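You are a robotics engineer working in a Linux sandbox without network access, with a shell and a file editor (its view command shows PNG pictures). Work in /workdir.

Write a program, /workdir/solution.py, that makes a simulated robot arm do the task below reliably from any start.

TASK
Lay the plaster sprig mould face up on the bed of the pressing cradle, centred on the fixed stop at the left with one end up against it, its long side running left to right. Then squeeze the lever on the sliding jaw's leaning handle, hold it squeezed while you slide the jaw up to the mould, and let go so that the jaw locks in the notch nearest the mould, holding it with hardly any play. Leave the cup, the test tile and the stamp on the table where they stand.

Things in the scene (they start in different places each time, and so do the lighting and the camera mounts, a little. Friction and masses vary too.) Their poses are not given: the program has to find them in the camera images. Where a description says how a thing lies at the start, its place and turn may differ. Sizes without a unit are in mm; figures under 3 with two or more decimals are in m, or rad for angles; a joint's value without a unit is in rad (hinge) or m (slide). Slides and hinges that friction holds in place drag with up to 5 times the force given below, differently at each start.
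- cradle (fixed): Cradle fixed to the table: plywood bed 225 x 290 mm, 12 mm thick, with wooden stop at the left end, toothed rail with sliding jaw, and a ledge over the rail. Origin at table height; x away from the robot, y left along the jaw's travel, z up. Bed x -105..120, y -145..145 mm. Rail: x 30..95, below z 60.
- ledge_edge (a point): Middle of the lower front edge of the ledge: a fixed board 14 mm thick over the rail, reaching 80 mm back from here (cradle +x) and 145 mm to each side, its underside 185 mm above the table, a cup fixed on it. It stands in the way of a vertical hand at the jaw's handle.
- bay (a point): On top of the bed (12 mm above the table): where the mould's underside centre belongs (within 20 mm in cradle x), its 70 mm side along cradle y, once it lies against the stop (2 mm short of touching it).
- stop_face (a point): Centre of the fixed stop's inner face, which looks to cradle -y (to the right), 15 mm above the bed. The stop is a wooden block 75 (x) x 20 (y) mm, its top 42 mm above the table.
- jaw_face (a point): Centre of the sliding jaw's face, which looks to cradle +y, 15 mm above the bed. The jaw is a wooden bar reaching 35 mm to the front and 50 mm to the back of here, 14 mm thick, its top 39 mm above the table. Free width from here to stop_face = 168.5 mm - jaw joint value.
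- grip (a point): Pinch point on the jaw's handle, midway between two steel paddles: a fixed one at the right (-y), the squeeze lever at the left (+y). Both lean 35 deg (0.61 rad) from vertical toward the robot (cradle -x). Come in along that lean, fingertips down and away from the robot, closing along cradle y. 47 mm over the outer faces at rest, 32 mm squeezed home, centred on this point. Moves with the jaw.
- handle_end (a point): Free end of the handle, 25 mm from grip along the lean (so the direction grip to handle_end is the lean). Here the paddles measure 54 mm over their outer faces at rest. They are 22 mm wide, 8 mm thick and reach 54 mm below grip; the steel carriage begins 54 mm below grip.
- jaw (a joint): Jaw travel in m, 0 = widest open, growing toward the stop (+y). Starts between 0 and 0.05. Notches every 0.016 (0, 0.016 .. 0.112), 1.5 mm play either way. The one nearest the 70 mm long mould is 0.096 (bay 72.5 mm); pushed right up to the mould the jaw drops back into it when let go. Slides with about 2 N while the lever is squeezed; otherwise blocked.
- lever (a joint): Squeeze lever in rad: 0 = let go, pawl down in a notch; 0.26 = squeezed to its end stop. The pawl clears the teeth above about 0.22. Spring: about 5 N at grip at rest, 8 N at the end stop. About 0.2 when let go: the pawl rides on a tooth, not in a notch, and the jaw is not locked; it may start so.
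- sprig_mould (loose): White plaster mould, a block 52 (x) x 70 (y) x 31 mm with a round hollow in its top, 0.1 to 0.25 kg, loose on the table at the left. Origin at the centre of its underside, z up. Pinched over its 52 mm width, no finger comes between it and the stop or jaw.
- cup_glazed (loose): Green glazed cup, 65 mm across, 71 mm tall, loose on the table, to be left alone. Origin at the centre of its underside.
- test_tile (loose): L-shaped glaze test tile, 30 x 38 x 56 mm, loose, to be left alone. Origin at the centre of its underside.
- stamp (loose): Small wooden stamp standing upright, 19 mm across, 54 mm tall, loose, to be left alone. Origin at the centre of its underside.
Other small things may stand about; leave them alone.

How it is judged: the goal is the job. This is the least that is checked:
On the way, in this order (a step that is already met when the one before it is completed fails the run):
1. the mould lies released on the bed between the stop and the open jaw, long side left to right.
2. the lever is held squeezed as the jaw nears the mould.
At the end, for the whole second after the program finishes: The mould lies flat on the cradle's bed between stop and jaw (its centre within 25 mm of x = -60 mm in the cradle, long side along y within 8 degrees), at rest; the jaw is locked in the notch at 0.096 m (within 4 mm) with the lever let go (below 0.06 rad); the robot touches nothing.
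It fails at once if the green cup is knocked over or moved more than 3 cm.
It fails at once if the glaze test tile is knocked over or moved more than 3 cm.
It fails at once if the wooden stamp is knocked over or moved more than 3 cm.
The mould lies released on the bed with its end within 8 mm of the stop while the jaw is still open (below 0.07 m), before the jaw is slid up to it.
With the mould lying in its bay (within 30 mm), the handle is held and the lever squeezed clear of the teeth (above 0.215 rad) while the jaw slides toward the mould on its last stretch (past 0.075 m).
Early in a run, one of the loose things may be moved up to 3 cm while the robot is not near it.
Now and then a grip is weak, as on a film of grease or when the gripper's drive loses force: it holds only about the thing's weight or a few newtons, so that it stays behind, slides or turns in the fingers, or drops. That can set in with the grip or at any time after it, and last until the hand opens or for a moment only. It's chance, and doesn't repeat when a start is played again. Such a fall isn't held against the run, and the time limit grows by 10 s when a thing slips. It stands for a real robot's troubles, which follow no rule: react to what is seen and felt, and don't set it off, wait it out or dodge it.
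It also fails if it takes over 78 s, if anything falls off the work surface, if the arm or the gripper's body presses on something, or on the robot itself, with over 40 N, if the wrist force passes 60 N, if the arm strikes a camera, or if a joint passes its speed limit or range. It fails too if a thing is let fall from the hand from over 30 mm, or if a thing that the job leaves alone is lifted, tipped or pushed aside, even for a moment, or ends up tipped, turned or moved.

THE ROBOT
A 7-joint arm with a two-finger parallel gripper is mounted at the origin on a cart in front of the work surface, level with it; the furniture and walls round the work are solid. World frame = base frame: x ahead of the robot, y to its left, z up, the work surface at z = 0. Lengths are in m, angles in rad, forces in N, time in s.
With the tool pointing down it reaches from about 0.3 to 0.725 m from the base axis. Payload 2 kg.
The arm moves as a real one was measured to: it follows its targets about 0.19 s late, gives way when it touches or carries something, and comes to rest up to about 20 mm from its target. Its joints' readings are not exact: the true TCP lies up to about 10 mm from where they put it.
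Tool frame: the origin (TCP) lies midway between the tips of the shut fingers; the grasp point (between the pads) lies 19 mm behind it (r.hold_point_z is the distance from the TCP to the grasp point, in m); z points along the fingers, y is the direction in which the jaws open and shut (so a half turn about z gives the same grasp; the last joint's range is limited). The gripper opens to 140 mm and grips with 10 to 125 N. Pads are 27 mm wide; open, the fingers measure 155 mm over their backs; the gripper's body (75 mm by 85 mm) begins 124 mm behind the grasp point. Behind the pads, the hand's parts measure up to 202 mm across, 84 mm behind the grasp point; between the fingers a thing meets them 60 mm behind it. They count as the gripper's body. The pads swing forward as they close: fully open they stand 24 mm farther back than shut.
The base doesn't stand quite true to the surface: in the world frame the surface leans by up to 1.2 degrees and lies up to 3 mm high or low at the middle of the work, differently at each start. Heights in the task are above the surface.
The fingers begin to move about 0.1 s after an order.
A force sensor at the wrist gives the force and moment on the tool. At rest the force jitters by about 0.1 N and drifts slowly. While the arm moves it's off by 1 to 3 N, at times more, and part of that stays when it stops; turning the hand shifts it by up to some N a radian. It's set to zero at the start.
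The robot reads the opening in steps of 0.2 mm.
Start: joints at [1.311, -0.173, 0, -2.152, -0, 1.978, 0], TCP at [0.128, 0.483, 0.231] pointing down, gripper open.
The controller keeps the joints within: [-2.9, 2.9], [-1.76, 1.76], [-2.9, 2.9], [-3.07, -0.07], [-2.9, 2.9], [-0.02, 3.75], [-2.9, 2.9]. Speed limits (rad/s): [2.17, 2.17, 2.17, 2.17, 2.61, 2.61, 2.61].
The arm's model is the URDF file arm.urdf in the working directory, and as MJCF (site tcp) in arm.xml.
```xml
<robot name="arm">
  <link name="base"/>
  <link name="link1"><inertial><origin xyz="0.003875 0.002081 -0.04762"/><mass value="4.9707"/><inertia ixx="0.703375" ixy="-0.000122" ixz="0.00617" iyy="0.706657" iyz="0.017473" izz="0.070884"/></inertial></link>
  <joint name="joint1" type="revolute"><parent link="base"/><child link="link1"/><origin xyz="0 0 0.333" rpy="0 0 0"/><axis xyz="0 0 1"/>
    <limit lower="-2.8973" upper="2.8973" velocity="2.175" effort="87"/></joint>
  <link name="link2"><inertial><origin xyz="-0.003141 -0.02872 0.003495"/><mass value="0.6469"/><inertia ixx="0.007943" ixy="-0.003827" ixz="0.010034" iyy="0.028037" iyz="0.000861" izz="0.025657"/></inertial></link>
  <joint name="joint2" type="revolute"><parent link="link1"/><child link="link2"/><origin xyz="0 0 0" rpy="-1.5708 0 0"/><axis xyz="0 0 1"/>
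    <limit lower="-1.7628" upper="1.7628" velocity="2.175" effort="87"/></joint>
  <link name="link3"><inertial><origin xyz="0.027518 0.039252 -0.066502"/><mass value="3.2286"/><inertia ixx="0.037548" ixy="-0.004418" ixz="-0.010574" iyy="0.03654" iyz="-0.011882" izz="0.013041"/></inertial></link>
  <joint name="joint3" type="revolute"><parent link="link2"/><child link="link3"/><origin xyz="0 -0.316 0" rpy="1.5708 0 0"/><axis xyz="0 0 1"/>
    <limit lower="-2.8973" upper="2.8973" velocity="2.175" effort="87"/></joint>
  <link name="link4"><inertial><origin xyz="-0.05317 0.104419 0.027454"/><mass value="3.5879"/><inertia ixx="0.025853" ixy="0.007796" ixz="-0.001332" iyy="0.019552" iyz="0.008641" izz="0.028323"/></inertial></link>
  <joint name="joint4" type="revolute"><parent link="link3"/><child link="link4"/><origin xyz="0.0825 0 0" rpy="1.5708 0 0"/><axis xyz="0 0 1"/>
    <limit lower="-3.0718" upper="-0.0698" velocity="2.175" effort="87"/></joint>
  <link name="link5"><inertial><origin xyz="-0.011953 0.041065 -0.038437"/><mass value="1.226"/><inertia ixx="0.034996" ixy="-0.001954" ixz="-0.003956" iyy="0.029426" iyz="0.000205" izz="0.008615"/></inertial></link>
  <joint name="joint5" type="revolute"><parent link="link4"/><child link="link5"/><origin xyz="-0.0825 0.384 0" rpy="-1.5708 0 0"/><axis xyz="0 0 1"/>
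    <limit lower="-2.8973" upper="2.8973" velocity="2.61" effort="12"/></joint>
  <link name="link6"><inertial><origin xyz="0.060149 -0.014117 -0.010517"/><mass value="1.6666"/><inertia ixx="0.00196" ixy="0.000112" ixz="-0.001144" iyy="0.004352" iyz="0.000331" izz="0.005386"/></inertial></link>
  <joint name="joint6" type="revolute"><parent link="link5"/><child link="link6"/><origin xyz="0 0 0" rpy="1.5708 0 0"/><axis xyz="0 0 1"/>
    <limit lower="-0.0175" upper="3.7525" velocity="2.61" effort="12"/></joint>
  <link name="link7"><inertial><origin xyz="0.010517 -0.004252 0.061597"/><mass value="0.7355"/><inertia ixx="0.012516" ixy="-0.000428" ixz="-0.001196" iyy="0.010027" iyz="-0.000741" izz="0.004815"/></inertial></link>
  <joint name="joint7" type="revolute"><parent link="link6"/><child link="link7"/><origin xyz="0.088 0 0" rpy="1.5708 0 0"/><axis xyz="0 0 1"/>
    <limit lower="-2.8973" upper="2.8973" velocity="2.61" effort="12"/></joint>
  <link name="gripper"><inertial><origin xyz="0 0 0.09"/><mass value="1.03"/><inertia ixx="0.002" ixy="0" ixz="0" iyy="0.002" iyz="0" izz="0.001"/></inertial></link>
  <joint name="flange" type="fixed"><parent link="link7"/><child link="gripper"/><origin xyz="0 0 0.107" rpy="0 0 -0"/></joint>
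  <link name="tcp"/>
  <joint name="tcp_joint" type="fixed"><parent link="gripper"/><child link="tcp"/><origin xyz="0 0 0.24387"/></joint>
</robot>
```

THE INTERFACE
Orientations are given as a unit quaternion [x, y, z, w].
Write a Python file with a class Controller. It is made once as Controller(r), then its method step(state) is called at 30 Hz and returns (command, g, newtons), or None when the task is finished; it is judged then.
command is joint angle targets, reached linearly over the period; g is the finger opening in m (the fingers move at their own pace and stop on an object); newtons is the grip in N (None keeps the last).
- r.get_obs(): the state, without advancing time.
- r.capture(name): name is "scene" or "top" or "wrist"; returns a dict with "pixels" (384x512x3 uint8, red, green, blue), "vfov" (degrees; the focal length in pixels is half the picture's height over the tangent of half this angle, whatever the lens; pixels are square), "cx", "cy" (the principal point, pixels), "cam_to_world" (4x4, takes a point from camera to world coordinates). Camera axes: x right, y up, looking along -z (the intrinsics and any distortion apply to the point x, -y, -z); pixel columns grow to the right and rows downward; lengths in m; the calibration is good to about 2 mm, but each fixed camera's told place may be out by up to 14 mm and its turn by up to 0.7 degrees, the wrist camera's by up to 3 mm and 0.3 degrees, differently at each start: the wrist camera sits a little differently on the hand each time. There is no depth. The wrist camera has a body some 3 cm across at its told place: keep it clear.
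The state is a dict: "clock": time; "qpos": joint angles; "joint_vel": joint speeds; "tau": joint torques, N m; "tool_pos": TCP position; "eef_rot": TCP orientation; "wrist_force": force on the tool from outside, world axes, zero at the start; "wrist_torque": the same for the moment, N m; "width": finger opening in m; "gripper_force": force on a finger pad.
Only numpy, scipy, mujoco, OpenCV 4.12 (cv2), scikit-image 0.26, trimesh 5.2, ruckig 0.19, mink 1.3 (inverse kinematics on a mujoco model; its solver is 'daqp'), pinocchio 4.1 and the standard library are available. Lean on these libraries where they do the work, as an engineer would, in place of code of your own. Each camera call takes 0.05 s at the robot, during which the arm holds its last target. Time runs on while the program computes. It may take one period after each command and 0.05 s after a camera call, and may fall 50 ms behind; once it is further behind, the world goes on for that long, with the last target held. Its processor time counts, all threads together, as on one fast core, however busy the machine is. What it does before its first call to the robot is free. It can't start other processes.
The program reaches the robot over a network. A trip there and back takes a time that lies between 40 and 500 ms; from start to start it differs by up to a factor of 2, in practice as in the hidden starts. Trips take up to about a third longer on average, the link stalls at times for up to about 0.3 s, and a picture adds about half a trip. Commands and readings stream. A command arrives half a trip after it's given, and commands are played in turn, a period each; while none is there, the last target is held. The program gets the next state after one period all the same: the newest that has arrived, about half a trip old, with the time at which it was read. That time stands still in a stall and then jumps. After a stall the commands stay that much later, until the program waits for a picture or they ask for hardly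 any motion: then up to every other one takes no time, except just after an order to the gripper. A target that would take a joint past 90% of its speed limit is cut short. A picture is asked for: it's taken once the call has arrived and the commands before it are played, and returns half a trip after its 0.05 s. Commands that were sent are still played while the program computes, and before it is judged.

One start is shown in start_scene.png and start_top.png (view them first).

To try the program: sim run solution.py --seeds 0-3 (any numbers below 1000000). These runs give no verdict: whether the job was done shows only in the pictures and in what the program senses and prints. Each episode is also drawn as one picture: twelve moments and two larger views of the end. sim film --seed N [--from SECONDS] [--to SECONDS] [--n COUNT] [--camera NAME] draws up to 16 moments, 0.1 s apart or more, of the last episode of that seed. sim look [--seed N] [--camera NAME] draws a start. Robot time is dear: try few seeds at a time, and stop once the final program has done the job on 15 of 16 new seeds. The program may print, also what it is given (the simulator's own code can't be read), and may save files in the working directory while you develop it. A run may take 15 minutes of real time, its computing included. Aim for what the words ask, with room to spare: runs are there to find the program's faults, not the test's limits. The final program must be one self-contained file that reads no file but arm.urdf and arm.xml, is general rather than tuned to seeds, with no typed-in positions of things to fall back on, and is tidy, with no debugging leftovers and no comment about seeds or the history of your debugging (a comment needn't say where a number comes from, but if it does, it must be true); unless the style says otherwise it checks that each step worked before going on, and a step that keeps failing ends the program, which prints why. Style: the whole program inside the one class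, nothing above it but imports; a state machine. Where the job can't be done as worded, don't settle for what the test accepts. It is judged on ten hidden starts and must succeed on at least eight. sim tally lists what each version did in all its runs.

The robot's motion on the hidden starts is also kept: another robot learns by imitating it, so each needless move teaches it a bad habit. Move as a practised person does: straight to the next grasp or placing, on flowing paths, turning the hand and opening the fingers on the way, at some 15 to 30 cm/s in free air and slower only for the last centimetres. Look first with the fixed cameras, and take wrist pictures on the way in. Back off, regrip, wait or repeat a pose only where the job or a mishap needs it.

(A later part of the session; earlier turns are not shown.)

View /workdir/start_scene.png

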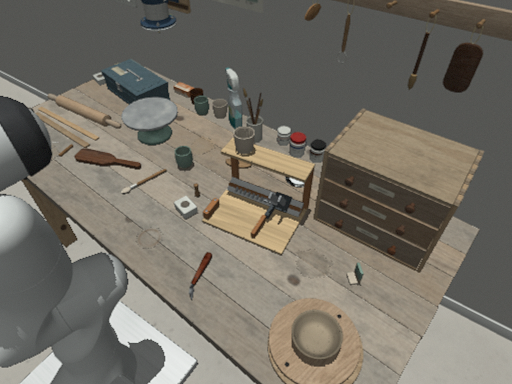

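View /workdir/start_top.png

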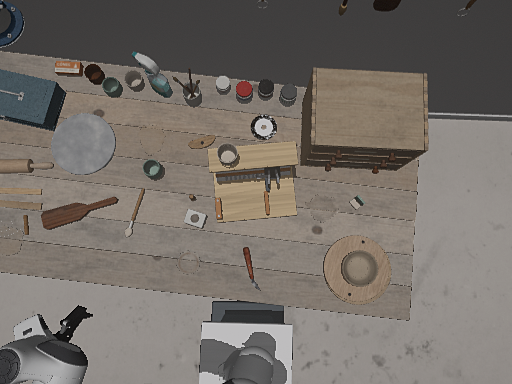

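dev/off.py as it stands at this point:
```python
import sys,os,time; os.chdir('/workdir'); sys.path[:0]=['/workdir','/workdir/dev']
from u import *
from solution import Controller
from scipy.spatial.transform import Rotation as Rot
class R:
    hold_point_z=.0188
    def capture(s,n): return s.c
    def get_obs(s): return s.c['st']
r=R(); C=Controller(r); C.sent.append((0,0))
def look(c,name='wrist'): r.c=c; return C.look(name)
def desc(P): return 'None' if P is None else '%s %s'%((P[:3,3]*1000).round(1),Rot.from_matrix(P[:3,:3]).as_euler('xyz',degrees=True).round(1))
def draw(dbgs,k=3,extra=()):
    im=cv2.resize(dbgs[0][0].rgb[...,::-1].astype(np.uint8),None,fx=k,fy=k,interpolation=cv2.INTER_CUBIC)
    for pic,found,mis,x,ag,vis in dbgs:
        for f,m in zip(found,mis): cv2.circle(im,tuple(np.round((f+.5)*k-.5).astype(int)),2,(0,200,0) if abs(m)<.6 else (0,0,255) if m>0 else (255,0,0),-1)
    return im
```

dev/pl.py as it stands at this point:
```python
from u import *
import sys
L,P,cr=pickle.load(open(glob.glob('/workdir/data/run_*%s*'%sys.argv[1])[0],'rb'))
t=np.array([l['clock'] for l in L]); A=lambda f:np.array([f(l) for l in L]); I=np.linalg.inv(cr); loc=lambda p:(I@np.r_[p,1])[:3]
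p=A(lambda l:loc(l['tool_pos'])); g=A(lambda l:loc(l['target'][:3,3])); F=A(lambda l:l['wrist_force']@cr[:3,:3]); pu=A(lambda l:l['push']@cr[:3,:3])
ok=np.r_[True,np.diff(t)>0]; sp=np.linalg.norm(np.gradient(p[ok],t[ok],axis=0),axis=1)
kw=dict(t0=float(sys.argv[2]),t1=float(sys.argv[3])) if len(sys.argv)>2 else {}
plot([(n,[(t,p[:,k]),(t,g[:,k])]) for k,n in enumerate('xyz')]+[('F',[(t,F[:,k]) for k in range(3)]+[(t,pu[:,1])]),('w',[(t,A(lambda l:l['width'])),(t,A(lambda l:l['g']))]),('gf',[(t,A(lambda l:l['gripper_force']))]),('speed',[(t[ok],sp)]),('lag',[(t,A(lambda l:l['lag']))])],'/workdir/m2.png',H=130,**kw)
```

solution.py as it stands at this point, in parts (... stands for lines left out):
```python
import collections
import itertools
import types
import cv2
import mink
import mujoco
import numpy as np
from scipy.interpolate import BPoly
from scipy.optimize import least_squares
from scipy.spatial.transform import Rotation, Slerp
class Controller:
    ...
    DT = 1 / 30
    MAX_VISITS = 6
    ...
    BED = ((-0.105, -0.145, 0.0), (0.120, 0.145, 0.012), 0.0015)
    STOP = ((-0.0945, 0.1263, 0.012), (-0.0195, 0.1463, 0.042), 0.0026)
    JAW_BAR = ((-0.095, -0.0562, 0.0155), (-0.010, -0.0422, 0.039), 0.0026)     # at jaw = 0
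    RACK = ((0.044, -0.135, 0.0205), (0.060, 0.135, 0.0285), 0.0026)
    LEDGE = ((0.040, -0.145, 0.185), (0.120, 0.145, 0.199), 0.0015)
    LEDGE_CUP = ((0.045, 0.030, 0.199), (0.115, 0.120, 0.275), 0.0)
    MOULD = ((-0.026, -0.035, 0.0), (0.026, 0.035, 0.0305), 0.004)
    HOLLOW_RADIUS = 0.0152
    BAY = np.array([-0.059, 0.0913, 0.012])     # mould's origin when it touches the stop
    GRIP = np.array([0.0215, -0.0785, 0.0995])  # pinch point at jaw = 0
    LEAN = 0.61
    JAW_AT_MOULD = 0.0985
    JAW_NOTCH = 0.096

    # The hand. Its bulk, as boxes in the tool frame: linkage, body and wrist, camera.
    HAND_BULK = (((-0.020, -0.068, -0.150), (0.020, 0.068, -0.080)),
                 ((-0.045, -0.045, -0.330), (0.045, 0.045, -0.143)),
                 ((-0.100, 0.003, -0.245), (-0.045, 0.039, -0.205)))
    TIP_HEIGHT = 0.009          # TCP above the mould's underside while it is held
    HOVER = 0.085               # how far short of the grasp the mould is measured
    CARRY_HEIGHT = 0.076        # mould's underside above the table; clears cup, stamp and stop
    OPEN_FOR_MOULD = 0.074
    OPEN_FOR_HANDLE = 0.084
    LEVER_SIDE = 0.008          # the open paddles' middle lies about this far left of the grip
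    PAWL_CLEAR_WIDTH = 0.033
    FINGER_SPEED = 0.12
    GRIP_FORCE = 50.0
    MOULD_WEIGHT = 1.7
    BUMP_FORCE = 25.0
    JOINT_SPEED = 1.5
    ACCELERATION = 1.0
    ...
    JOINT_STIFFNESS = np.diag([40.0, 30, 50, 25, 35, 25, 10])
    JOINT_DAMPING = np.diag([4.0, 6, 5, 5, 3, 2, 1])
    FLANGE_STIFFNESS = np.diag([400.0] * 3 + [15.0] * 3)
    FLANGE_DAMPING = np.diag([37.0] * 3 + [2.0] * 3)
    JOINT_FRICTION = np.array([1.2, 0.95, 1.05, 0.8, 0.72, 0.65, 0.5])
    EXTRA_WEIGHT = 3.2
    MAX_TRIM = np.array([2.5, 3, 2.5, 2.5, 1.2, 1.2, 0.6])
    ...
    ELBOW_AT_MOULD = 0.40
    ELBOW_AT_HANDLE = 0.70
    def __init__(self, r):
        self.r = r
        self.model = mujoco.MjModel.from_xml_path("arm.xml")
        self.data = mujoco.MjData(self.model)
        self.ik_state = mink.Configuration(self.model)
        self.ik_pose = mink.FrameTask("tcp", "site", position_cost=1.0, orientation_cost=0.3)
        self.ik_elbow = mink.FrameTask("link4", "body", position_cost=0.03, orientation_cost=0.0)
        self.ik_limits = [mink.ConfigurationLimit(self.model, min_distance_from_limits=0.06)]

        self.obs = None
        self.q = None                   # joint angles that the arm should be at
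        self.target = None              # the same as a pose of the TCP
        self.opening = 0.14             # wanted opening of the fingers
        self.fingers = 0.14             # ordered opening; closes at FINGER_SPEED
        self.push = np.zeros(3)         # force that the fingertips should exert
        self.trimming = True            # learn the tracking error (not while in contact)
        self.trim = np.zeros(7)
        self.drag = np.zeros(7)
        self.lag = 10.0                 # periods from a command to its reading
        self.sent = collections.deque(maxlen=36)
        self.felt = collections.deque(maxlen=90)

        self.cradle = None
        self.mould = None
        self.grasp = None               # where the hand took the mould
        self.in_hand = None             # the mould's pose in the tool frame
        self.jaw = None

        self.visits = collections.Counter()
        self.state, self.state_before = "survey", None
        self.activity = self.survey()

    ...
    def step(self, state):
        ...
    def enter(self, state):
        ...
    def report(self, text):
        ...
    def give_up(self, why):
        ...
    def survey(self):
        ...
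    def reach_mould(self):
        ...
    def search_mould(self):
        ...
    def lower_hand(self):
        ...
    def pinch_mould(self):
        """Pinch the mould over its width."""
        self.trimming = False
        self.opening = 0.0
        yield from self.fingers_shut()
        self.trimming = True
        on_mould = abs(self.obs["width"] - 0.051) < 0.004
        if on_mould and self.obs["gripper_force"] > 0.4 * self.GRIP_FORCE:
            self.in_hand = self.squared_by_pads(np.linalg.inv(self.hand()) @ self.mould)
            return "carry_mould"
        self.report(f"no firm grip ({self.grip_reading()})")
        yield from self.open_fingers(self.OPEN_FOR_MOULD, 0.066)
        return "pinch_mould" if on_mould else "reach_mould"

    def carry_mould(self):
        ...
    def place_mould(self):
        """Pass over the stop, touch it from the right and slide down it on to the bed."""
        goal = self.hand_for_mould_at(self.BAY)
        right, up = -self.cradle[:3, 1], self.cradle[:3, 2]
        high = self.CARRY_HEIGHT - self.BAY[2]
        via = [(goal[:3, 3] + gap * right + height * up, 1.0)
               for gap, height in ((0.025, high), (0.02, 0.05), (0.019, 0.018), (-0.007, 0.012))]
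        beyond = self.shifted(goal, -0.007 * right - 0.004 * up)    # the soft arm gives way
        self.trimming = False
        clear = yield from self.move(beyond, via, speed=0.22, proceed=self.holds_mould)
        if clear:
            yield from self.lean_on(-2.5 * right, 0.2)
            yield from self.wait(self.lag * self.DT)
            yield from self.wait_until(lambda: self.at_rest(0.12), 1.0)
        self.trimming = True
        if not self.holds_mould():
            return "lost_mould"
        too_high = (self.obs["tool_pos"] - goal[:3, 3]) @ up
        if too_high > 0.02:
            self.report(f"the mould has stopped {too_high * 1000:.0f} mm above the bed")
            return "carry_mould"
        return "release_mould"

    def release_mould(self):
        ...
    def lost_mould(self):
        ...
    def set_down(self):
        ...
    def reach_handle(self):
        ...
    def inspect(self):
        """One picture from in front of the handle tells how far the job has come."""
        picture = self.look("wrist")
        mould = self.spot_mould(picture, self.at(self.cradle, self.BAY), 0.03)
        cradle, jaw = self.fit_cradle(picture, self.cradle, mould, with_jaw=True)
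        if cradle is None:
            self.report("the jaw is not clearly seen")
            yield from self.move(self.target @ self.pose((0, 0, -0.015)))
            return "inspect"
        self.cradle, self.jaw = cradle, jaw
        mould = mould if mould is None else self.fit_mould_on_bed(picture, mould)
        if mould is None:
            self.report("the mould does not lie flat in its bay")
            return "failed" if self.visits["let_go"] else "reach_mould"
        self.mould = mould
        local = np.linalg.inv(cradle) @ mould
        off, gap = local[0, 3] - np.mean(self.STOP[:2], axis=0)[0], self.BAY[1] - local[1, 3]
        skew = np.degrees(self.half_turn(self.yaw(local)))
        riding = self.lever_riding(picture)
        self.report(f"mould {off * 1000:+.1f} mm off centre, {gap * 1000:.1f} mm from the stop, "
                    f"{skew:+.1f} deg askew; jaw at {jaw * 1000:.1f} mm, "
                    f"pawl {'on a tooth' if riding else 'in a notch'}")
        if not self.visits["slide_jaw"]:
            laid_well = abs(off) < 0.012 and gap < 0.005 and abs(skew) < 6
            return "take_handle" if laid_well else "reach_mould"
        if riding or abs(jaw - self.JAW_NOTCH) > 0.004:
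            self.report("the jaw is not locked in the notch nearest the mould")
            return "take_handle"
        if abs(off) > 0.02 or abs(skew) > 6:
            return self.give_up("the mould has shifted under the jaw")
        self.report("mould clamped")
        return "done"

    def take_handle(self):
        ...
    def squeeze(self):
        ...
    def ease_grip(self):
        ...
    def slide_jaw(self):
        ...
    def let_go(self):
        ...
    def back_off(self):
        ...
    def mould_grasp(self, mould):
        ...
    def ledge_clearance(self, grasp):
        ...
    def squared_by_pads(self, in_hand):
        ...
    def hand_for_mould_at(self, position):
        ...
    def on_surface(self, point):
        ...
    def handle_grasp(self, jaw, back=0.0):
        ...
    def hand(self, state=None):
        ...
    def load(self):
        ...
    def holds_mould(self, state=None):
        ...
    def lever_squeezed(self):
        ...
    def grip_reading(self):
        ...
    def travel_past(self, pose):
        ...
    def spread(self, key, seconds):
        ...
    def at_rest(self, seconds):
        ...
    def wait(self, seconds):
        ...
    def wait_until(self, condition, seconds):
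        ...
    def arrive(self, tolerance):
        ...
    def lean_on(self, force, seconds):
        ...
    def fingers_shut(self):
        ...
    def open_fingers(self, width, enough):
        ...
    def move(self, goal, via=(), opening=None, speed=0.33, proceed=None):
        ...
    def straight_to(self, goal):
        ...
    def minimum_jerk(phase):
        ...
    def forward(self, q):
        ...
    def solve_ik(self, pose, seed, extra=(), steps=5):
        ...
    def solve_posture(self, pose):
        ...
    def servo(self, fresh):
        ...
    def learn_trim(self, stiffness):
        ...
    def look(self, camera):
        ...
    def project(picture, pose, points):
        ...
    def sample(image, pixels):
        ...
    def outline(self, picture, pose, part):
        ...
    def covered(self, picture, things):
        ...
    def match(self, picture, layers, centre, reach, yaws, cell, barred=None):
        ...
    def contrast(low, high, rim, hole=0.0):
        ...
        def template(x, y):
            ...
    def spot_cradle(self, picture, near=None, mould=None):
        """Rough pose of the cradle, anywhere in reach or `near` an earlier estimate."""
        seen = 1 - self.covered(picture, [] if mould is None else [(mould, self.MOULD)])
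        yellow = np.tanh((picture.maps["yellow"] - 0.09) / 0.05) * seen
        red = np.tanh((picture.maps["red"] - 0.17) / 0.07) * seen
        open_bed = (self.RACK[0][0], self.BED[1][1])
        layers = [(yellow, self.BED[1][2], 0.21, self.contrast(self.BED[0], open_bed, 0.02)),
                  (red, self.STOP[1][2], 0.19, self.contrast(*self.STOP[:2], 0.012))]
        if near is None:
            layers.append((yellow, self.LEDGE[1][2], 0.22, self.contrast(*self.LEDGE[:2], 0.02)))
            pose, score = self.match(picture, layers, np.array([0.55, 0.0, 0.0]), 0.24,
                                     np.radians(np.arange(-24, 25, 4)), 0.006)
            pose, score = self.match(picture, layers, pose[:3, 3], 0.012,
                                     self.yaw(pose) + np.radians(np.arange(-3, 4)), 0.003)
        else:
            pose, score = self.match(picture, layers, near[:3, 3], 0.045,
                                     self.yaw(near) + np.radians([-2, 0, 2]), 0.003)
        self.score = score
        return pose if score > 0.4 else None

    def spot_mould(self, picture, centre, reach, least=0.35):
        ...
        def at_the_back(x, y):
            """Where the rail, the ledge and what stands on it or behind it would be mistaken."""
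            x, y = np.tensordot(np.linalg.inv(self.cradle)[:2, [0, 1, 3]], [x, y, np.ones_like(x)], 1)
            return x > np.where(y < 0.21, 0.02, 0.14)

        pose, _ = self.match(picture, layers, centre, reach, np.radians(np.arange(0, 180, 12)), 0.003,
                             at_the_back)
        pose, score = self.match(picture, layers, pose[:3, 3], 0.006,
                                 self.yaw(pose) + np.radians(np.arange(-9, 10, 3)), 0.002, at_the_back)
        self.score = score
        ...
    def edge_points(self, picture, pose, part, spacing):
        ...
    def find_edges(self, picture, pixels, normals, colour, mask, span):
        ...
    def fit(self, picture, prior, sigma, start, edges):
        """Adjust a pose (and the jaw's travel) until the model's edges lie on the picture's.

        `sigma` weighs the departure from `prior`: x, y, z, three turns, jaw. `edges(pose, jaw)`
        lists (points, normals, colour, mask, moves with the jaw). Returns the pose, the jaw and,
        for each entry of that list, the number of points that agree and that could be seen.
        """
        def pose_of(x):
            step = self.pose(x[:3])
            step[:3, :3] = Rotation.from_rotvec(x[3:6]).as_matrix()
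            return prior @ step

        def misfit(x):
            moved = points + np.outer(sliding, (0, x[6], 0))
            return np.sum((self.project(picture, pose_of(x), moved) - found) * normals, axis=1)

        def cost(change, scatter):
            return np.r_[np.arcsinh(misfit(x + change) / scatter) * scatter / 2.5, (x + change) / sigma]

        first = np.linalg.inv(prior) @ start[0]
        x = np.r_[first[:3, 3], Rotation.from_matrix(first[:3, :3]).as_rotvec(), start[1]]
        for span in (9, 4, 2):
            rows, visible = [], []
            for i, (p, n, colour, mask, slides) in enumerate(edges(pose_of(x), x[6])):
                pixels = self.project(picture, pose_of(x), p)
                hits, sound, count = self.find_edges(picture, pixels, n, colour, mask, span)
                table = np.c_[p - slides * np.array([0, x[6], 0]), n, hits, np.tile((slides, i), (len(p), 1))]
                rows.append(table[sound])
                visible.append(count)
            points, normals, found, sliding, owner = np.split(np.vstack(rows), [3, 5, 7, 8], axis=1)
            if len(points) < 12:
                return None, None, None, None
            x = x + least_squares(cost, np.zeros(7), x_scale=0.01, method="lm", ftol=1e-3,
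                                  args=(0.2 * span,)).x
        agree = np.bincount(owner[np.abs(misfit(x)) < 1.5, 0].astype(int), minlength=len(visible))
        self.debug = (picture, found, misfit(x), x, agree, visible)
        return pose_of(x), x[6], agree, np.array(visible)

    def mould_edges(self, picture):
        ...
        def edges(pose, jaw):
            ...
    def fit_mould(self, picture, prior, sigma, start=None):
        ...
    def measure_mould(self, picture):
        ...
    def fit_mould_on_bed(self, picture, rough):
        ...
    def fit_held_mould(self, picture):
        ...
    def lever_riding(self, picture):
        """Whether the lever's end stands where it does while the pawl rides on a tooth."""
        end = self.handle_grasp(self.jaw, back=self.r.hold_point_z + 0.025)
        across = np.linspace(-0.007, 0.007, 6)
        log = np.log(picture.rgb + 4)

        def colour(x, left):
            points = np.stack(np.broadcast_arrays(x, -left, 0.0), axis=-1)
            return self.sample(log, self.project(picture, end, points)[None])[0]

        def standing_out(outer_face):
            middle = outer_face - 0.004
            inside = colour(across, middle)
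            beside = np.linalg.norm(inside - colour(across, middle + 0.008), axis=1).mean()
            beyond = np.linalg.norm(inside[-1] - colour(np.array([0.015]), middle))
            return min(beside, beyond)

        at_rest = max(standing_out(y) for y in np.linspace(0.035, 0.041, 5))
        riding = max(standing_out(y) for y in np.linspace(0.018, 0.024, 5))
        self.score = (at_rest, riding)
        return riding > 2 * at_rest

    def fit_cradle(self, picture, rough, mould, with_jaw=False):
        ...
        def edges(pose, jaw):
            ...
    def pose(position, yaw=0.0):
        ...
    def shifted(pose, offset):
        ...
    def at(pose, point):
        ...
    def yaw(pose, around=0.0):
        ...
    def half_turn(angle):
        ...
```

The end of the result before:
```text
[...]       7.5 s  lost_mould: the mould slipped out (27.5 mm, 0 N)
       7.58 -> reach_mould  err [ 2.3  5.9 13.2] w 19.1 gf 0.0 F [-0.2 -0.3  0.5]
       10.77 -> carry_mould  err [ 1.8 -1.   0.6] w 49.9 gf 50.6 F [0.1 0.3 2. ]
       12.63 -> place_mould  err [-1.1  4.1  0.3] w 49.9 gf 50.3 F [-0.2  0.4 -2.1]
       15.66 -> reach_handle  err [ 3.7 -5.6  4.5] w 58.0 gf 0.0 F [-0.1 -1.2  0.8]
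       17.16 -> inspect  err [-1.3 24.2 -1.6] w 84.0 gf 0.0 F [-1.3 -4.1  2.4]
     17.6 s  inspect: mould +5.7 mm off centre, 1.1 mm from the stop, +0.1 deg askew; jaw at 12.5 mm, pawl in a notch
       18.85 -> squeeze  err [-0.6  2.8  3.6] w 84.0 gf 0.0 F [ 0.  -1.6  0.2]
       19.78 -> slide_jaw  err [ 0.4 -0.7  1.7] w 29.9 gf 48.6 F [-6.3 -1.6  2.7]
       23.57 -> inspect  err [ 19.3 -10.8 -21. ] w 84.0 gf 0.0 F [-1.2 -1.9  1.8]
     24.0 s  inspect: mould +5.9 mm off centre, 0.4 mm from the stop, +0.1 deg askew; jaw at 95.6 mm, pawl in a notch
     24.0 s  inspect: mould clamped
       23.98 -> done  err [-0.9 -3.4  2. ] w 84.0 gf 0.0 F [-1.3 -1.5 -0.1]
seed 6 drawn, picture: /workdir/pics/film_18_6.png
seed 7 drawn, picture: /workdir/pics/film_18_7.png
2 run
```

```bash
cd /workdir/dev; cat > t8.py <<'E'
from off import *
T=[]
for f in sorted(glob.glob('data/run_*'))[1:]:
    L,P,cr=pickle.load(open(f,'rb')); I=[c for c in P if c['state']=='inspect']
    for c in I[:2]:
        C.cradle=c['cradle']; pic=look(c); m=C.spot_mould(pic,C.at(C.cradle,C.BAY),.03); C.cradle,C.jaw=C.fit_cradle(pic,C.cradle,m,True); ag=C.debug[4:]
        if C.cradle is None: print('FAIL',f); continue
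        r=C.lever_riding(pic); sc=C.score; end=C.handle_grasp(C.jaw,back=.0188+.025); px=C.project(pic,end,np.array([[0,0,0],[0,.012,0],[0,-.017,0],[0,-.034,0]]))
        x,y=px[0].astype(int); im=cv2.resize(c['pixels'][y-35:y+25,x-30:x+50,::-1],None,fx=3,fy=3,interpolation=cv2.INTER_CUBIC)
        for q in px[1:]: cv2.circle(im,tuple(((q-(x-30,y-35)+.5)*3).astype(int)),2,(0,0,255),-1)
        cv2.putText(im,'%.1f %s %.2f %.2f'%(C.jaw*1000,'RIDE' if r else '',*sc),(2,172),0,.55,(0,255,255),2); T.append(im)
T+=[T[0]*0]*(-len(T)%6); cv2.imwrite('m1.png',np.vstack([np.hstack(T[i:i+6]) for i in range(0,len(T),6)]))
E
python t8.py
```

View /workdir/m1.png

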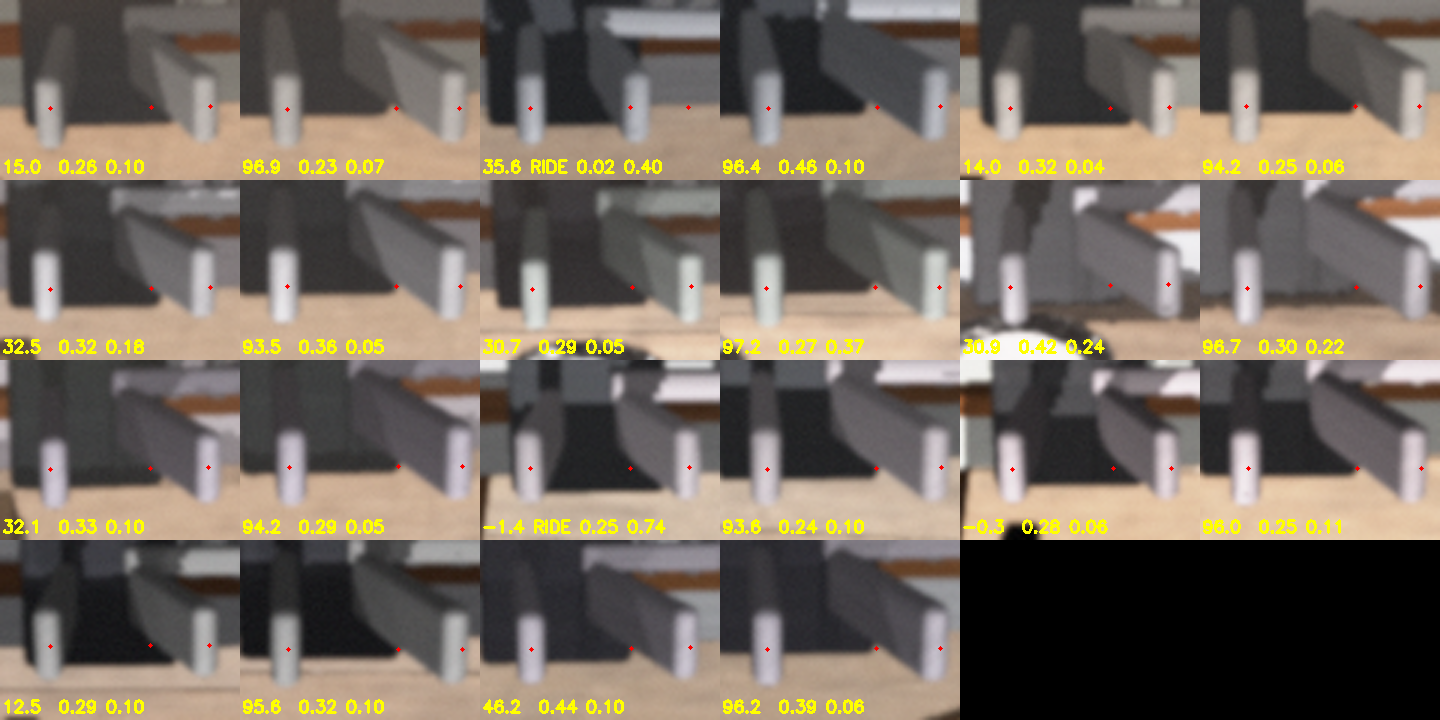

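```bash
cd /workdir; python - <<'E'
s=open('solution.py').read()
def rep(a,b):
    global s
    assert a in s,a
    s=s.replace(a,b)
rep("        self.score = (at_rest, riding)\n        return riding > 2 * at_rest","        return at_rest < min(0.12, riding / 2)")
s=s.replace("        self.score = score\n","").replace("        self.debug = (picture, found, misfit(x), x, agree, visible)\n","")
rep("abs(jaw - self.JAW_NOTCH) > 0.004","abs(jaw - self.JAW_NOTCH) > 0.005")
rep("[-0.059, 0.0913","[-0.060, 0.0913")
rep('''        self.trimming = False
        clear = yield from self.move(beyond, via, speed=0.22, proceed=self.holds_mould)
        if clear:
''','''        if (yield from self.move(beyond, via, speed=0.22, proceed=self.holds_mould)):
            self.trimming = False
''')
rep('''            self.report("the mould does not lie flat in its bay")
            return "failed" if self.visits["let_go"] else "reach_mould"''','''            self.report("the mould does not lie flat in its bay")
            return self.give_up("the jaw is shut") if self.visits["slide_jaw"] else "reach_mould"''')
rep("        self.r = r\n","        self.r = r\n        cv2.setNumThreads(1)\n")
open('solution.py','w').write(s)
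E
cat solution.py; awk 'length>105' solution.py | wc -l
```

```text
import collections
import itertools
import types

import cv2
import mink
import mujoco
import numpy as np
from scipy.interpolate import BPoly
from scipy.optimize import least_squares
from scipy.spatial.transform import Rotation, Slerp


class Controller:
    """Lays the sprig mould against the cradle's stop and locks the jaw behind it.

    A state machine: every state is a generator method that yields once per control period
    and returns the name of the next state. Poses are 4x4 matrices; units are m, rad, N, s.
    """

    DT = 1 / 30
    MAX_VISITS = 6

    # Boxes as (low corner, high corner, edge radius), in the cradle's or the mould's frame.
    BED = ((-0.105, -0.145, 0.0), (0.120, 0.145, 0.012), 0.0015)
    STOP = ((-0.0945, 0.1263, 0.012), (-0.0195, 0.1463, 0.042), 0.0026)
    JAW_BAR = ((-0.095, -0.0562, 0.0155), (-0.010, -0.0422, 0.039), 0.0026)     # at jaw = 0
    RACK = ((0.044, -0.135, 0.0205), (0.060, 0.135, 0.0285), 0.0026)
    LEDGE = ((0.040, -0.145, 0.185), (0.120, 0.145, 0.199), 0.0015)
    LEDGE_CUP = ((0.045, 0.030, 0.199), (0.115, 0.120, 0.275), 0.0)
    MOULD = ((-0.026, -0.035, 0.0), (0.026, 0.035, 0.0305), 0.004)
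    HOLLOW_RADIUS = 0.0152
    BAY = np.array([-0.060, 0.0913, 0.012])     # mould's origin when it touches the stop
    GRIP = np.array([0.0215, -0.0785, 0.0995])  # pinch point at jaw = 0
    LEAN = 0.61
    JAW_AT_MOULD = 0.0985
    JAW_NOTCH = 0.096

    # The hand. Its bulk, as boxes in the tool frame: linkage, body and wrist, camera.
    HAND_BULK = (((-0.020, -0.068, -0.150), (0.020, 0.068, -0.080)),
                 ((-0.045, -0.045, -0.330), (0.045, 0.045, -0.143)),
                 ((-0.100, 0.003, -0.245), (-0.045, 0.039, -0.205)))
    TIP_HEIGHT = 0.009          # TCP above the mould's underside while it is held
    HOVER = 0.085               # how far short of the grasp the mould is measured
    CARRY_HEIGHT = 0.076        # mould's underside above the table; clears cup, stamp and stop
    OPEN_FOR_MOULD = 0.074
    OPEN_FOR_HANDLE = 0.084
    LEVER_SIDE = 0.008          # the open paddles' middle lies about this far left of the grip
    PAWL_CLEAR_WIDTH = 0.033
    FINGER_SPEED = 0.12
    GRIP_FORCE = 50.0
    MOULD_WEIGHT = 1.7
    BUMP_FORCE = 25.0
    JOINT_SPEED = 1.5
    ACCELERATION = 1.0

    # How the arm yields (joint springs plus a spring at the flange) and drags.
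    JOINT_STIFFNESS = np.diag([40.0, 30, 50, 25, 35, 25, 10])
    JOINT_DAMPING = np.diag([4.0, 6, 5, 5, 3, 2, 1])
    FLANGE_STIFFNESS = np.diag([400.0] * 3 + [15.0] * 3)
    FLANGE_DAMPING = np.diag([37.0] * 3 + [2.0] * 3)
    JOINT_FRICTION = np.array([1.2, 0.95, 1.05, 0.8, 0.72, 0.65, 0.5])
    EXTRA_WEIGHT = 3.2
    MAX_TRIM = np.array([2.5, 3, 2.5, 2.5, 1.2, 1.2, 0.6])
    # With the elbow upright the leaning grasp is singular, so it leans out to the left: a little
    # from the first move on, and farther for the handle.
    ELBOW_AT_MOULD = 0.40
    ELBOW_AT_HANDLE = 0.70

    def __init__(self, r):
        self.r = r
        cv2.setNumThreads(1)
        self.model = mujoco.MjModel.from_xml_path("arm.xml")
        self.data = mujoco.MjData(self.model)
        self.ik_state = mink.Configuration(self.model)
        self.ik_pose = mink.FrameTask("tcp", "site", position_cost=1.0, orientation_cost=0.3)
        self.ik_elbow = mink.FrameTask("link4", "body", position_cost=0.03, orientation_cost=0.0)
        self.ik_limits = [mink.ConfigurationLimit(self.model, min_distance_from_limits=0.06)]

        self.obs = None
        self.q = None                   # joint angles that the arm should be at
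        self.target = None              # the same as a pose of the TCP
        self.opening = 0.14             # wanted opening of the fingers
        self.fingers = 0.14             # ordered opening; closes at FINGER_SPEED
        self.push = np.zeros(3)         # force that the fingertips should exert
        self.trimming = True            # learn the tracking error (not while in contact)
        self.trim = np.zeros(7)
        self.drag = np.zeros(7)
        self.lag = 10.0                 # periods from a command to its reading
        self.sent = collections.deque(maxlen=36)
        self.felt = collections.deque(maxlen=90)

        self.cradle = None
        self.mould = None
        self.grasp = None               # where the hand took the mould
        self.in_hand = None             # the mould's pose in the tool frame
        self.jaw = None

        self.visits = collections.Counter()
        self.state, self.state_before = "survey", None
        self.activity = self.survey()

    # ------------------------------------------------------------------ state machine

    def step(self, state):
        self.obs = state
        if self.q is None:
            self.q = np.array(state["qpos"])
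            self.target = self.hand()
            self.sent.extend([(self.q, self.trim)] * self.sent.maxlen)
        fresh = not self.felt or state["clock"] > self.felt[-1]["clock"]
        if fresh:
            self.felt.append(state)
        while self.activity is not None:
            try:
                next(self.activity)
                self.fingers = max(self.opening, self.fingers - self.FINGER_SPEED * self.DT)
                return self.servo(fresh), self.fingers, self.GRIP_FORCE
            except StopIteration as finished:
                self.enter(finished.value)
        return None

    def enter(self, state):
        self.visits[state] += 1
        if self.visits[state] > self.MAX_VISITS:
            state = self.give_up(f"the step '{state}' keeps failing")
        self.state, self.state_before = state, self.state
        self.activity = None if state in ("done", "failed") else getattr(self, state)()

    def report(self, text):
        print(f"{self.obs['clock']:5.1f} s  {self.state}: {text}")

    def give_up(self, why):
        self.report(f"giving up, {why}")
        return "failed"

    # ------------------------------------------------------------------ states

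    def survey(self):
        """Find cradle and mould with a fixed camera."""
        for camera in ("top", "scene"):
            picture = self.look(camera)
            self.cradle = self.spot_cradle(picture)
            if self.cradle is not None:
                on_the_left = self.at(self.cradle, (-0.11, 0.32, 0.0))
                self.mould = self.spot_mould(picture, on_the_left, 0.25)
                if self.mould is not None:
                    return "reach_mould"
        self.report("cradle or mould not seen")
        yield
        return "survey"

    def reach_mould(self):
        """Go above the mould and measure it with the wrist camera."""
        grasp = self.mould_grasp(self.pose(self.mould[:3, 3], self.yaw(self.mould)))
        if grasp is None:
            return self.give_up("the mould lies out of reach under the ledge")
        above = grasp @ self.pose((0, 0, -self.HOVER))
        start, end = self.target[:3, 3], above[:3, 3]
        arch = np.array([-0.03, 0, 0.05]) * min(np.linalg.norm(end - start) / 0.15, 1.0)
        via = [((start + end) / 2 + arch, 0.5)]
        if start[2] < end[2] - 0.02:
            via.insert(0, (self.at(self.target, (0, 0, start[2] - end[2])), 0.0))
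        if not (yield from self.move(above, via, self.OPEN_FOR_MOULD)):
            return "search_mould"
        seen = self.measure_mould(self.look("wrist"))
        if seen is None:
            self.report("the mould is not where it was expected")
            return "search_mould"
        if self.visits["reach_mould"] == 1:
            # Most of the difference is the fixed camera's error, which the cradle shares.
            error = np.append(seen[:2, 3] - self.mould[:2, 3], 0.0)
            self.cradle = self.shifted(self.cradle, error * 0.03 / max(np.linalg.norm(error), 0.035))
        self.mould = seen
        return "lower_hand"

    def search_mould(self):
        """Look for a mould that got away: from higher up, then with the fixed cameras."""
        high = self.shifted(self.target, (-0.05, 0, 0.20 - self.target[2, 3]))
        yield from self.move(high, opening=self.OPEN_FOR_MOULD)
        for camera in ("wrist", "top", "scene"):
            seen = self.spot_mould(self.look(camera), self.mould[:3, 3], 0.16, least=0.55)
            if seen is not None:
                self.mould = seen
                return "reach_mould"
        return self.give_up("no mould lying face up is to be seen")

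    def lower_hand(self):
        """Come down with a finger on either long side of the mould."""
        grasp = self.grasp = self.mould_grasp(self.mould)
        if grasp is None:
            return self.give_up("the mould lies out of reach under the ledge")
        via = [(self.at(grasp, (0, 0, -back)), 1.0) for back in (0.06, 0.025)]
        if (yield from self.move(grasp, via, speed=0.16)) and (yield from self.arrive(0.006)):
            return "pinch_mould"
        self.report("the fingers cannot get down beside the mould")
        return "reach_mould"

    def pinch_mould(self):
        """Pinch the mould over its width."""
        self.trimming = False
        self.opening = 0.0
        yield from self.fingers_shut()
        self.trimming = True
        on_mould = abs(self.obs["width"] - 0.051) < 0.004
        if on_mould and self.obs["gripper_force"] > 0.4 * self.GRIP_FORCE:
            self.in_hand = self.squared_by_pads(np.linalg.inv(self.hand()) @ self.mould)
            return "carry_mould"
        self.report(f"no firm grip ({self.grip_reading()})")
        yield from self.open_fingers(self.OPEN_FOR_MOULD, 0.066)
        return "pinch_mould" if on_mould else "reach_mould"

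    def carry_mould(self):
        """Carry the mould to just short of the stop, and measure both in one picture."""
        short = 0.203 + 0.02 * (self.state_before == "carry_mould")
        view = self.hand_for_mould_at((self.BAY[0], short, self.CARRY_HEIGHT))
        lifted = self.at(self.target, (0, 0, self.target[2, 3] - view[2, 3]))
        self.push = np.array([0, 0, self.MOULD_WEIGHT])
        clear = yield from self.move(view, [(lifted, 0.0), (lifted, 0.3)], proceed=self.holds_mould)
        if not clear:
            return "set_down" if self.holds_mould() else "lost_mould"
        picture = self.look("wrist")
        held = self.fit_held_mould(picture)
        if held is None or not self.holds_mould():
            return "set_down" if self.holds_mould() else "lost_mould"
        self.in_hand = np.linalg.inv(picture.hand) @ held
        cradle = self.spot_cradle(picture, self.cradle, held)
        cradle = cradle if cradle is None else self.fit_cradle(picture, cradle, held)[0]
        if cradle is None:
            self.report("the stop is not clearly seen")
            return "carry_mould"
        self.cradle = cradle
        return "place_mould"

    def place_mould(self):
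        """Pass over the stop, touch it from the right and slide down it on to the bed."""
        goal = self.hand_for_mould_at(self.BAY)
        right, up = -self.cradle[:3, 1], self.cradle[:3, 2]
        high = self.CARRY_HEIGHT - self.BAY[2]
        via = [(goal[:3, 3] + gap * right + height * up, 1.0)
               for gap, height in ((0.025, high), (0.02, 0.05), (0.019, 0.018), (-0.007, 0.012))]
        beyond = self.shifted(goal, -0.007 * right - 0.004 * up)    # the soft arm gives way
        if (yield from self.move(beyond, via, speed=0.22, proceed=self.holds_mould)):
            self.trimming = False
            yield from self.lean_on(-2.5 * right, 0.2)
            yield from self.wait(self.lag * self.DT)
            yield from self.wait_until(lambda: self.at_rest(0.12), 1.0)
        self.trimming = True
        if not self.holds_mould():
            return "lost_mould"
        too_high = (self.obs["tool_pos"] - goal[:3, 3]) @ up
        if too_high > 0.02:
            self.report(f"the mould has stopped {too_high * 1000:.0f} mm above the bed")
            return "carry_mould"
        return "release_mould"

    def release_mould(self):
        self.mould = self.hand() @ self.in_hand
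        self.push, self.trimming = np.zeros(3), False
        opened = yield from self.open_fingers(self.OPEN_FOR_MOULD, 0.053)
        self.trimming = True
        return "reach_handle" if opened else "release_mould"

    def lost_mould(self):
        """The fingers are empty: look below where they last held the mould."""
        self.report(f"the mould slipped out ({self.grip_reading()})")
        last = next((s for s in reversed(self.felt) if self.holds_mould(s)), self.obs)
        fallen = self.hand(last) @ self.in_hand
        self.mould = self.pose(self.on_surface(fallen[:3, 3]), self.yaw(fallen))
        self.push, self.opening = np.zeros(3), self.OPEN_FOR_MOULD
        yield
        return "reach_mould"

    def set_down(self):
        """The mould has shifted too far in the fingers: put it back and take it afresh."""
        self.report("the mould does not sit well in the fingers")
        over = self.at(self.grasp, (0, 0, -self.CARRY_HEIGHT))
        via = [(over, 1.0), (over, 1.0), (self.at(self.grasp, (0, 0, -0.02)), 1.0)]
        self.trimming = False
        yield from self.move(self.grasp, via, speed=0.15, proceed=self.holds_mould)
        self.trimming = True
        if not self.holds_mould():
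            return "lost_mould"
        self.push = np.zeros(3)
        yield from self.open_fingers(self.OPEN_FOR_MOULD, 0.053)
        return "reach_mould"

    def reach_handle(self):
        """Rise from the mould and swing round to face the handle."""
        start = self.target[:3, 3]
        via = [(start + (0, 0, 0.08), 0.0), (start + (0, 0, 0.15) - 0.04 * self.cradle[:3, 0], 0.45)]
        if (yield from self.move(self.handle_grasp(0.05, back=0.12), via, self.OPEN_FOR_HANDLE, 0.3)):
            return "inspect"
        return self.give_up("the hand bumped into something on its way to the handle")

    def inspect(self):
        """One picture from in front of the handle tells how far the job has come."""
        picture = self.look("wrist")
        mould = self.spot_mould(picture, self.at(self.cradle, self.BAY), 0.03)
        cradle, jaw = self.fit_cradle(picture, self.cradle, mould, with_jaw=True)
        if cradle is None:
            self.report("the jaw is not clearly seen")
            yield from self.move(self.target @ self.pose((0, 0, -0.015)))
            return "inspect"
        self.cradle, self.jaw = cradle, jaw
        mould = mould if mould is None else self.fit_mould_on_bed(picture, mould)
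        if mould is None:
            self.report("the mould does not lie flat in its bay")
            return self.give_up("the jaw is shut") if self.visits["slide_jaw"] else "reach_mould"
        self.mould = mould
        local = np.linalg.inv(cradle) @ mould
        off, gap = local[0, 3] - np.mean(self.STOP[:2], axis=0)[0], self.BAY[1] - local[1, 3]
        skew = np.degrees(self.half_turn(self.yaw(local)))
        riding = self.lever_riding(picture)
        self.report(f"mould {off * 1000:+.1f} mm off centre, {gap * 1000:.1f} mm from the stop, "
< truncated lines 316-709 >
...ay([column - shifts, row - shifts, 0]) * cell
        return self.pose(centre + offset, yaws[best]), scores[best, row, column]

    @staticmethod
    def contrast(low, high, rim, hole=0.0):
        """Template for the mean inside a rectangle less the mean in a rim (and a hole)."""
        def template(x, y):
            out = np.maximum.reduce([low[0] - x, x - high[0], low[1] - y, y - high[1]])
            centre = np.hypot(x, y) < hole
            inside, around = (out <= 0) & ~centre, (out > 0) & (out < rim)
            weights = inside / inside.sum() - around / around.sum()
            return weights if not hole else (weights + inside / inside.sum() - centre / centre.sum()) / 2
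        return template

    def spot_cradle(self, picture, near=None, mould=None):
        """Rough pose of the cradle, anywhere in reach or `near` an earlier estimate."""
        seen = 1 - self.covered(picture, [] if mould is None else [(mould, self.MOULD)])
        yellow = np.tanh((picture.maps["yellow"] - 0.09) / 0.05) * seen
        red = np.tanh((picture.maps["red"] - 0.17) / 0.07) * seen
        open_bed = (self.RACK[0][0], self.BED[1][1])
        layers = [(yellow, self.BED[1][2], 0.21, self.contrast(self.BED[0], open_bed, 0.02)),
                  (red, self.STOP[1][2], 0.19, self.contrast(*self.STOP[:2], 0.012))]
        if near is None:
            layers.append((yellow, self.LEDGE[1][2], 0.22, self.contrast(*self.LEDGE[:2], 0.02)))
            pose, score = self.match(picture, layers, np.array([0.55, 0.0, 0.0]), 0.24,
                                     np.radians(np.arange(-24, 25, 4)), 0.006)
            pose, score = self.match(picture, layers, pose[:3, 3], 0.012,
                                     self.yaw(pose) + np.radians(np.arange(-3, 4)), 0.003)
        else:
            pose, score = self.match(picture, layers, near[:3, 3], 0.045,
                                     self.yaw(near) + np.radians([-2, 0, 2]), 0.003)
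        return pose if score > 0.4 else None

    def spot_mould(self, picture, centre, reach, least=0.35):
        """Rough pose of a mould lying face up within `reach` of `centre`."""
        pale = np.tanh(picture.maps["pale"] / 0.15)
        bright = picture.maps["bright"] - np.median(picture.maps["bright"][::4, ::4])
        likeness = (pale + np.clip(bright, 0, 0.5)) * ~picture.hidden
        template = self.contrast(*self.MOULD[:2], 0.014, self.HOLLOW_RADIUS)
        layers = [(likeness, self.MOULD[1][2], 0.06, template)]

        def at_the_back(x, y):
            """Where the rail, the ledge and what stands on it or behind it would be mistaken."""
            x, y = np.tensordot(np.linalg.inv(self.cradle)[:2, [0, 1, 3]], [x, y, np.ones_like(x)], 1)
            return x > np.where(y < 0.21, 0.02, 0.14)

        pose, _ = self.match(picture, layers, centre, reach, np.radians(np.arange(0, 180, 12)), 0.003,
                             at_the_back)
        pose, score = self.match(picture, layers, pose[:3, 3], 0.006,
                                 self.yaw(pose) + np.radians(np.arange(-9, 10, 3)), 0.002, at_the_back)
        return pose if score > least else None

    def edge_points(self, picture, pose, part, spacing):
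        """Points along the outline of a box with rounded edges, and their normals in the picture."""
        low, high, radius = part
        core = (np.add(low, radius), np.subtract(high, radius))
        corners, pixels = self.outline(picture, pose, core)
        eye = self.at(np.linalg.inv(pose), picture.eye)
        points, normals = [], []
        for a, b, pa, pb in zip(corners, np.roll(corners, -1, 0), pixels, np.roll(pixels, -1, 0)):
            length = np.linalg.norm(b - a)
            along = np.arange(0.002, length - 0.001, spacing)
            if np.linalg.norm(pb - pa) > 0.45 * length * picture.focal / np.linalg.norm(a - eye):
                outward = np.cross(b - a, a - eye)
                outward *= np.sign(outward @ (a - np.mean(core, axis=0))) / np.linalg.norm(outward)
                normal = np.array([pb[1] - pa[1], pa[0] - pb[0]])
                normal *= np.sign(normal @ (pa - pixels.mean(axis=0))) / np.linalg.norm(normal)
                points.append(a + np.outer(along / length, b - a) + radius * outward)
                normals.append(np.tile(normal, (len(along), 1)))
        return np.vstack(points), np.vstack(normals)

    def find_edges(self, picture, pixels, normals, colour, mask, span):
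        """Search along each normal for the place where `colour` falls off.

        Returns the pixels found, which of them are sound, and how many could be looked at.
        """
        offsets = np.arange(-span - 2, span + 2.01, 0.5)
        rays = pixels[:, None] + offsets[:, None] * normals[:, None]
        profile = self.sample(picture.maps[colour], rays)
        free = self.sample((1 - mask).astype(np.float32), rays) > 0.99
        fall = np.where(free[:, :-8] & free[:, 8:], profile[:, :-8] - profile[:, 8:], 0)
        best = np.argmax(fall, axis=1)
        visible = free[:, len(offsets) // 2 - 4] & free[:, len(offsets) // 2 + 4]
        sound = visible & (fall.max(axis=1) > (0.025 if colour == "pale" else 0.07))
        found = pixels + offsets[4 + best, None] * normals

        # Blur pulls a colour edge to its darker side: move it to where the two colours mix evenly.
        steps = np.arange(-2.75, 2.8, 0.5)
        colours = self.sample(picture.rgb, found[:, None] + steps[:, None] * normals[:, None])
        change = colours[:, 0] - colours[:, -1]
        inner = np.einsum("nkc,nc->nk", colours - colours[:, -1:], change)
        share = np.clip(inner / (np.sum(change ** 2, axis=1, keepdims=True) + 1e-6), 0, 1).mean(axis=1)
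        shift = np.where(np.linalg.norm(change, axis=1) > 20, (share - 0.5) * 6, 0)
        return found + shift[:, None] * normals, sound, visible.sum()

    def fit(self, picture, prior, sigma, start, edges):
        """Adjust a pose (and the jaw's travel) until the model's edges lie on the picture's.

        `sigma` weighs the departure from `prior`: x, y, z, three turns, jaw. `edges(pose, jaw)`
        lists (points, normals, colour, mask, moves with the jaw). Returns the pose, the jaw and,
        for each entry of that list, the number of points that agree and that could be seen.
        """
        def pose_of(x):
            step = self.pose(x[:3])
            step[:3, :3] = Rotation.from_rotvec(x[3:6]).as_matrix()
            return prior @ step

        def misfit(x):
            moved = points + np.outer(sliding, (0, x[6], 0))
            return np.sum((self.project(picture, pose_of(x), moved) - found) * normals, axis=1)

        def cost(change, scatter):
            return np.r_[np.arcsinh(misfit(x + change) / scatter) * scatter / 2.5, (x + change) / sigma]

        first = np.linalg.inv(prior) @ start[0]
        x = np.r_[first[:3, 3], Rotation.from_matrix(first[:3, :3]).as_rotvec(), start[1]]
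        for span in (9, 4, 2):
            rows, visible = [], []
            for i, (p, n, colour, mask, slides) in enumerate(edges(pose_of(x), x[6])):
                pixels = self.project(picture, pose_of(x), p)
                hits, sound, count = self.find_edges(picture, pixels, n, colour, mask, span)
                table = np.c_[p - slides * np.array([0, x[6], 0]), n, hits, np.tile((slides, i), (len(p), 1))]
                rows.append(table[sound])
                visible.append(count)
            points, normals, found, sliding, owner = np.split(np.vstack(rows), [3, 5, 7, 8], axis=1)
            if len(points) < 12:
                return None, None, None, None
            x = x + least_squares(cost, np.zeros(7), x_scale=0.01, method="lm", ftol=1e-3,
                                  args=(0.2 * span,)).x
        agree = np.bincount(owner[np.abs(misfit(x)) < 1.5, 0].astype(int), minlength=len(visible))
        return pose_of(x), x[6], agree, np.array(visible)

    def mould_edges(self, picture):
        mask = self.covered(picture, [])
        angles = np.linspace(0, 2 * np.pi, 24, endpoint=False)
        circle = np.c_[np.cos(angles), np.sin(angles), 0 * angles] * self.HOLLOW_RADIUS
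        circle[:, 2] = self.MOULD[1][2]

        def edges(pose, jaw):
            rim = self.project(picture, pose, circle)
            inward = rim.mean(axis=0) - rim
            inward /= np.linalg.norm(inward, axis=1, keepdims=True)
            return [(*self.edge_points(picture, pose, self.MOULD, 0.003), "pale", mask, False),
                    (circle, inward, "pale", mask, False)]
        return edges

    def fit_mould(self, picture, prior, sigma, start=None):
        """The mould's exact pose (None if the edges disagree) and the share of them that agree."""
        pose, _, agree, visible = self.fit(picture, prior, np.append(sigma, 1.0),
                                           (prior if start is None else start, 0.0),
                                           self.mould_edges(picture))
        if pose is None or np.any(agree <= np.maximum(0.5 * visible, (12, 6))):
            return None, 0.0
        return pose, agree.sum() / visible.sum()

    def measure_mould(self, picture):
        """Pose of the mould near its last known place; after a fall it may lie propped up."""
        rough = self.spot_mould(picture, self.mould[:3, 3], 0.07)
        if rough is None:
            return None
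        rough[:3, 3] = self.on_surface(rough[:3, 3])
        flat, share = self.fit_mould(picture, rough, [0.05, 0.05, 0.007, 0.012, 0.012, 0.5])
        if self.in_hand is None or share > 0.9:
            return flat
        fits = [(flat, share + 0.05)]
        for tilt in ((0.25, 0), (-0.25, 0), (0.55, 0), (-0.55, 0), (0, 0.3), (0, -0.3)):
            about_top = self.pose((0, 0, self.MOULD[1][2] + 0.03 * np.abs(tilt).max()))
            about_top[:3, :3] = Rotation.from_euler("xy", tilt).as_matrix()
            propped = rough @ about_top @ self.pose((0, 0, -self.MOULD[1][2]))
            fits.append(self.fit_mould(picture, propped, [0.05, 0.05, 0.01, 0.2, 0.2, 0.5]))
        return max(fits, key=lambda fit: fit[1])[0]

    def fit_mould_on_bed(self, picture, rough):
        local = np.linalg.inv(self.cradle) @ rough
        prior = self.cradle @ self.pose((*local[:2, 3], self.BAY[2]), self.yaw(local))
        return self.fit_mould(picture, prior, [0.05, 0.05, 0.001, 0.005, 0.005, 0.5])[0]

    def fit_held_mould(self, picture):
        """Pose of the mould in the fingers, where it may have slid or turned about their axis."""
        expected = picture.hand @ self.in_hand
        sigma = [0.004, 0.02, 0.012, 0.1, 0.01, 0.04]
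        fits = [self.fit_mould(picture, expected, sigma)]
        if fits[0][1] < 0.8:
            for sunk, pitch in ((0.012, 0.0), (0.006, 0.3), (0.006, -0.3)):
                start = self.pose((0, 0, -sunk))
                start[:3, :3] = Rotation.from_euler("x", pitch).as_matrix()
                fits.append(self.fit_mould(picture, expected @ start, sigma))
        return max(fits, key=lambda fit: fit[1])[0]

    def lever_riding(self, picture):
        """Whether the lever's end stands where it does while the pawl rides on a tooth."""
        end = self.handle_grasp(self.jaw, back=self.r.hold_point_z + 0.025)
        across = np.linspace(-0.007, 0.007, 6)
        log = np.log(picture.rgb + 4)

        def colour(x, left):
            points = np.stack(np.broadcast_arrays(x, -left, 0.0), axis=-1)
            return self.sample(log, self.project(picture, end, points)[None])[0]

        def standing_out(outer_face):
            middle = outer_face - 0.004
            inside = colour(across, middle)
            beside = np.linalg.norm(inside - colour(across, middle + 0.008), axis=1).mean()
            beyond = np.linalg.norm(inside[-1] - colour(np.array([0.015]), middle))
            return min(beside, beyond)

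        at_rest = max(standing_out(y) for y in np.linspace(0.035, 0.041, 5))
        riding = max(standing_out(y) for y in np.linspace(0.018, 0.024, 5))
        return at_rest < min(0.12, riding / 2)

    def fit_cradle(self, picture, rough, mould, with_jaw=False):
        """Exact pose of the cradle from the outlines of bed, stop and (if asked for) jaw bar."""
        loose = [] if mould is None else [(mould, self.MOULD)]
        front = self.covered(picture, loose)

        def edges(pose, jaw):
            points, normals = self.edge_points(picture, pose, self.BED, 0.005)
            bare = points[:, 0] < self.RACK[0][0] - 0.02
            behind = self.covered(picture, loose + [(pose, self.STOP)])
            parts = [(points[bare], normals[bare], "yellow", behind, False),
                     (*self.edge_points(picture, pose, self.STOP, 0.003), "red", front, False)]
            points, normals = self.edge_points(picture, pose, self.RACK, 0.005)
            foremost = points[:, 0] < self.RACK[0][0] + self.RACK[2]
            parts.append((points[foremost], -normals[foremost], "yellow", front, False))
            if with_jaw:
                low, high, radius = self.JAW_BAR
                bar = (np.add(low, (0, jaw, 0)), np.add(high, (0, jaw, 0)), radius)
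                parts.append((*self.edge_points(picture, pose, bar, 0.003), "red", front, True))
            return parts

        jaw = 0.0
        if with_jaw:
            travels = np.arange(-0.01, 0.12, 0.001)
            top = np.mgrid[-0.085:-0.02:8j, self.JAW_BAR[0][1]:self.JAW_BAR[1][1]:5j, 0.03:0.03:1j]
            points = top.reshape(3, -1).T + travels[:, None, None] * (0, 1, 0)
            pixels = self.project(picture, rough, points.reshape(-1, 3)).reshape(len(travels), -1, 2)
            jaw = travels[np.argmax(self.sample(picture.maps["red"], pixels).mean(axis=1))]
        sigma = [0.03, 0.03, 0.005, 0.012, 0.012, 0.1, 1.0]
        pose, jaw, agree, visible = self.fit(picture, rough, sigma, (rough, jaw), edges)
        needed = (10, -1, 10, 20) if with_jaw else (10, 15, -1)
        sound = pose is not None and np.all(agree > needed) and agree.sum() > 0.55 * visible.sum()
        return (pose, jaw) if sound else (None, None)

    # ------------------------------------------------------------------ geometry

    @staticmethod
    def pose(position, yaw=0.0):
        pose = np.eye(4)
        pose[:2, :2] = [[np.cos(yaw), -np.sin(yaw)], [np.sin(yaw), np.cos(yaw)]]
        pose[:3, 3] = position
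        return pose

    @staticmethod
    def shifted(pose, offset):
        pose = pose.copy()
        pose[:3, 3] += offset
        return pose

    @staticmethod
    def at(pose, point):
        return pose[:3, :3] @ point + pose[:3, 3]

    @staticmethod
    def yaw(pose, around=0.0):
        return (np.arctan2(pose[1, 0], pose[0, 0]) - around + np.pi) % (2 * np.pi) - np.pi + around

    @staticmethod
    def half_turn(angle):
        """The angle brought within a quarter turn of zero by half turns."""
        return (angle + np.pi / 2) % np.pi - np.pi / 2
2
```

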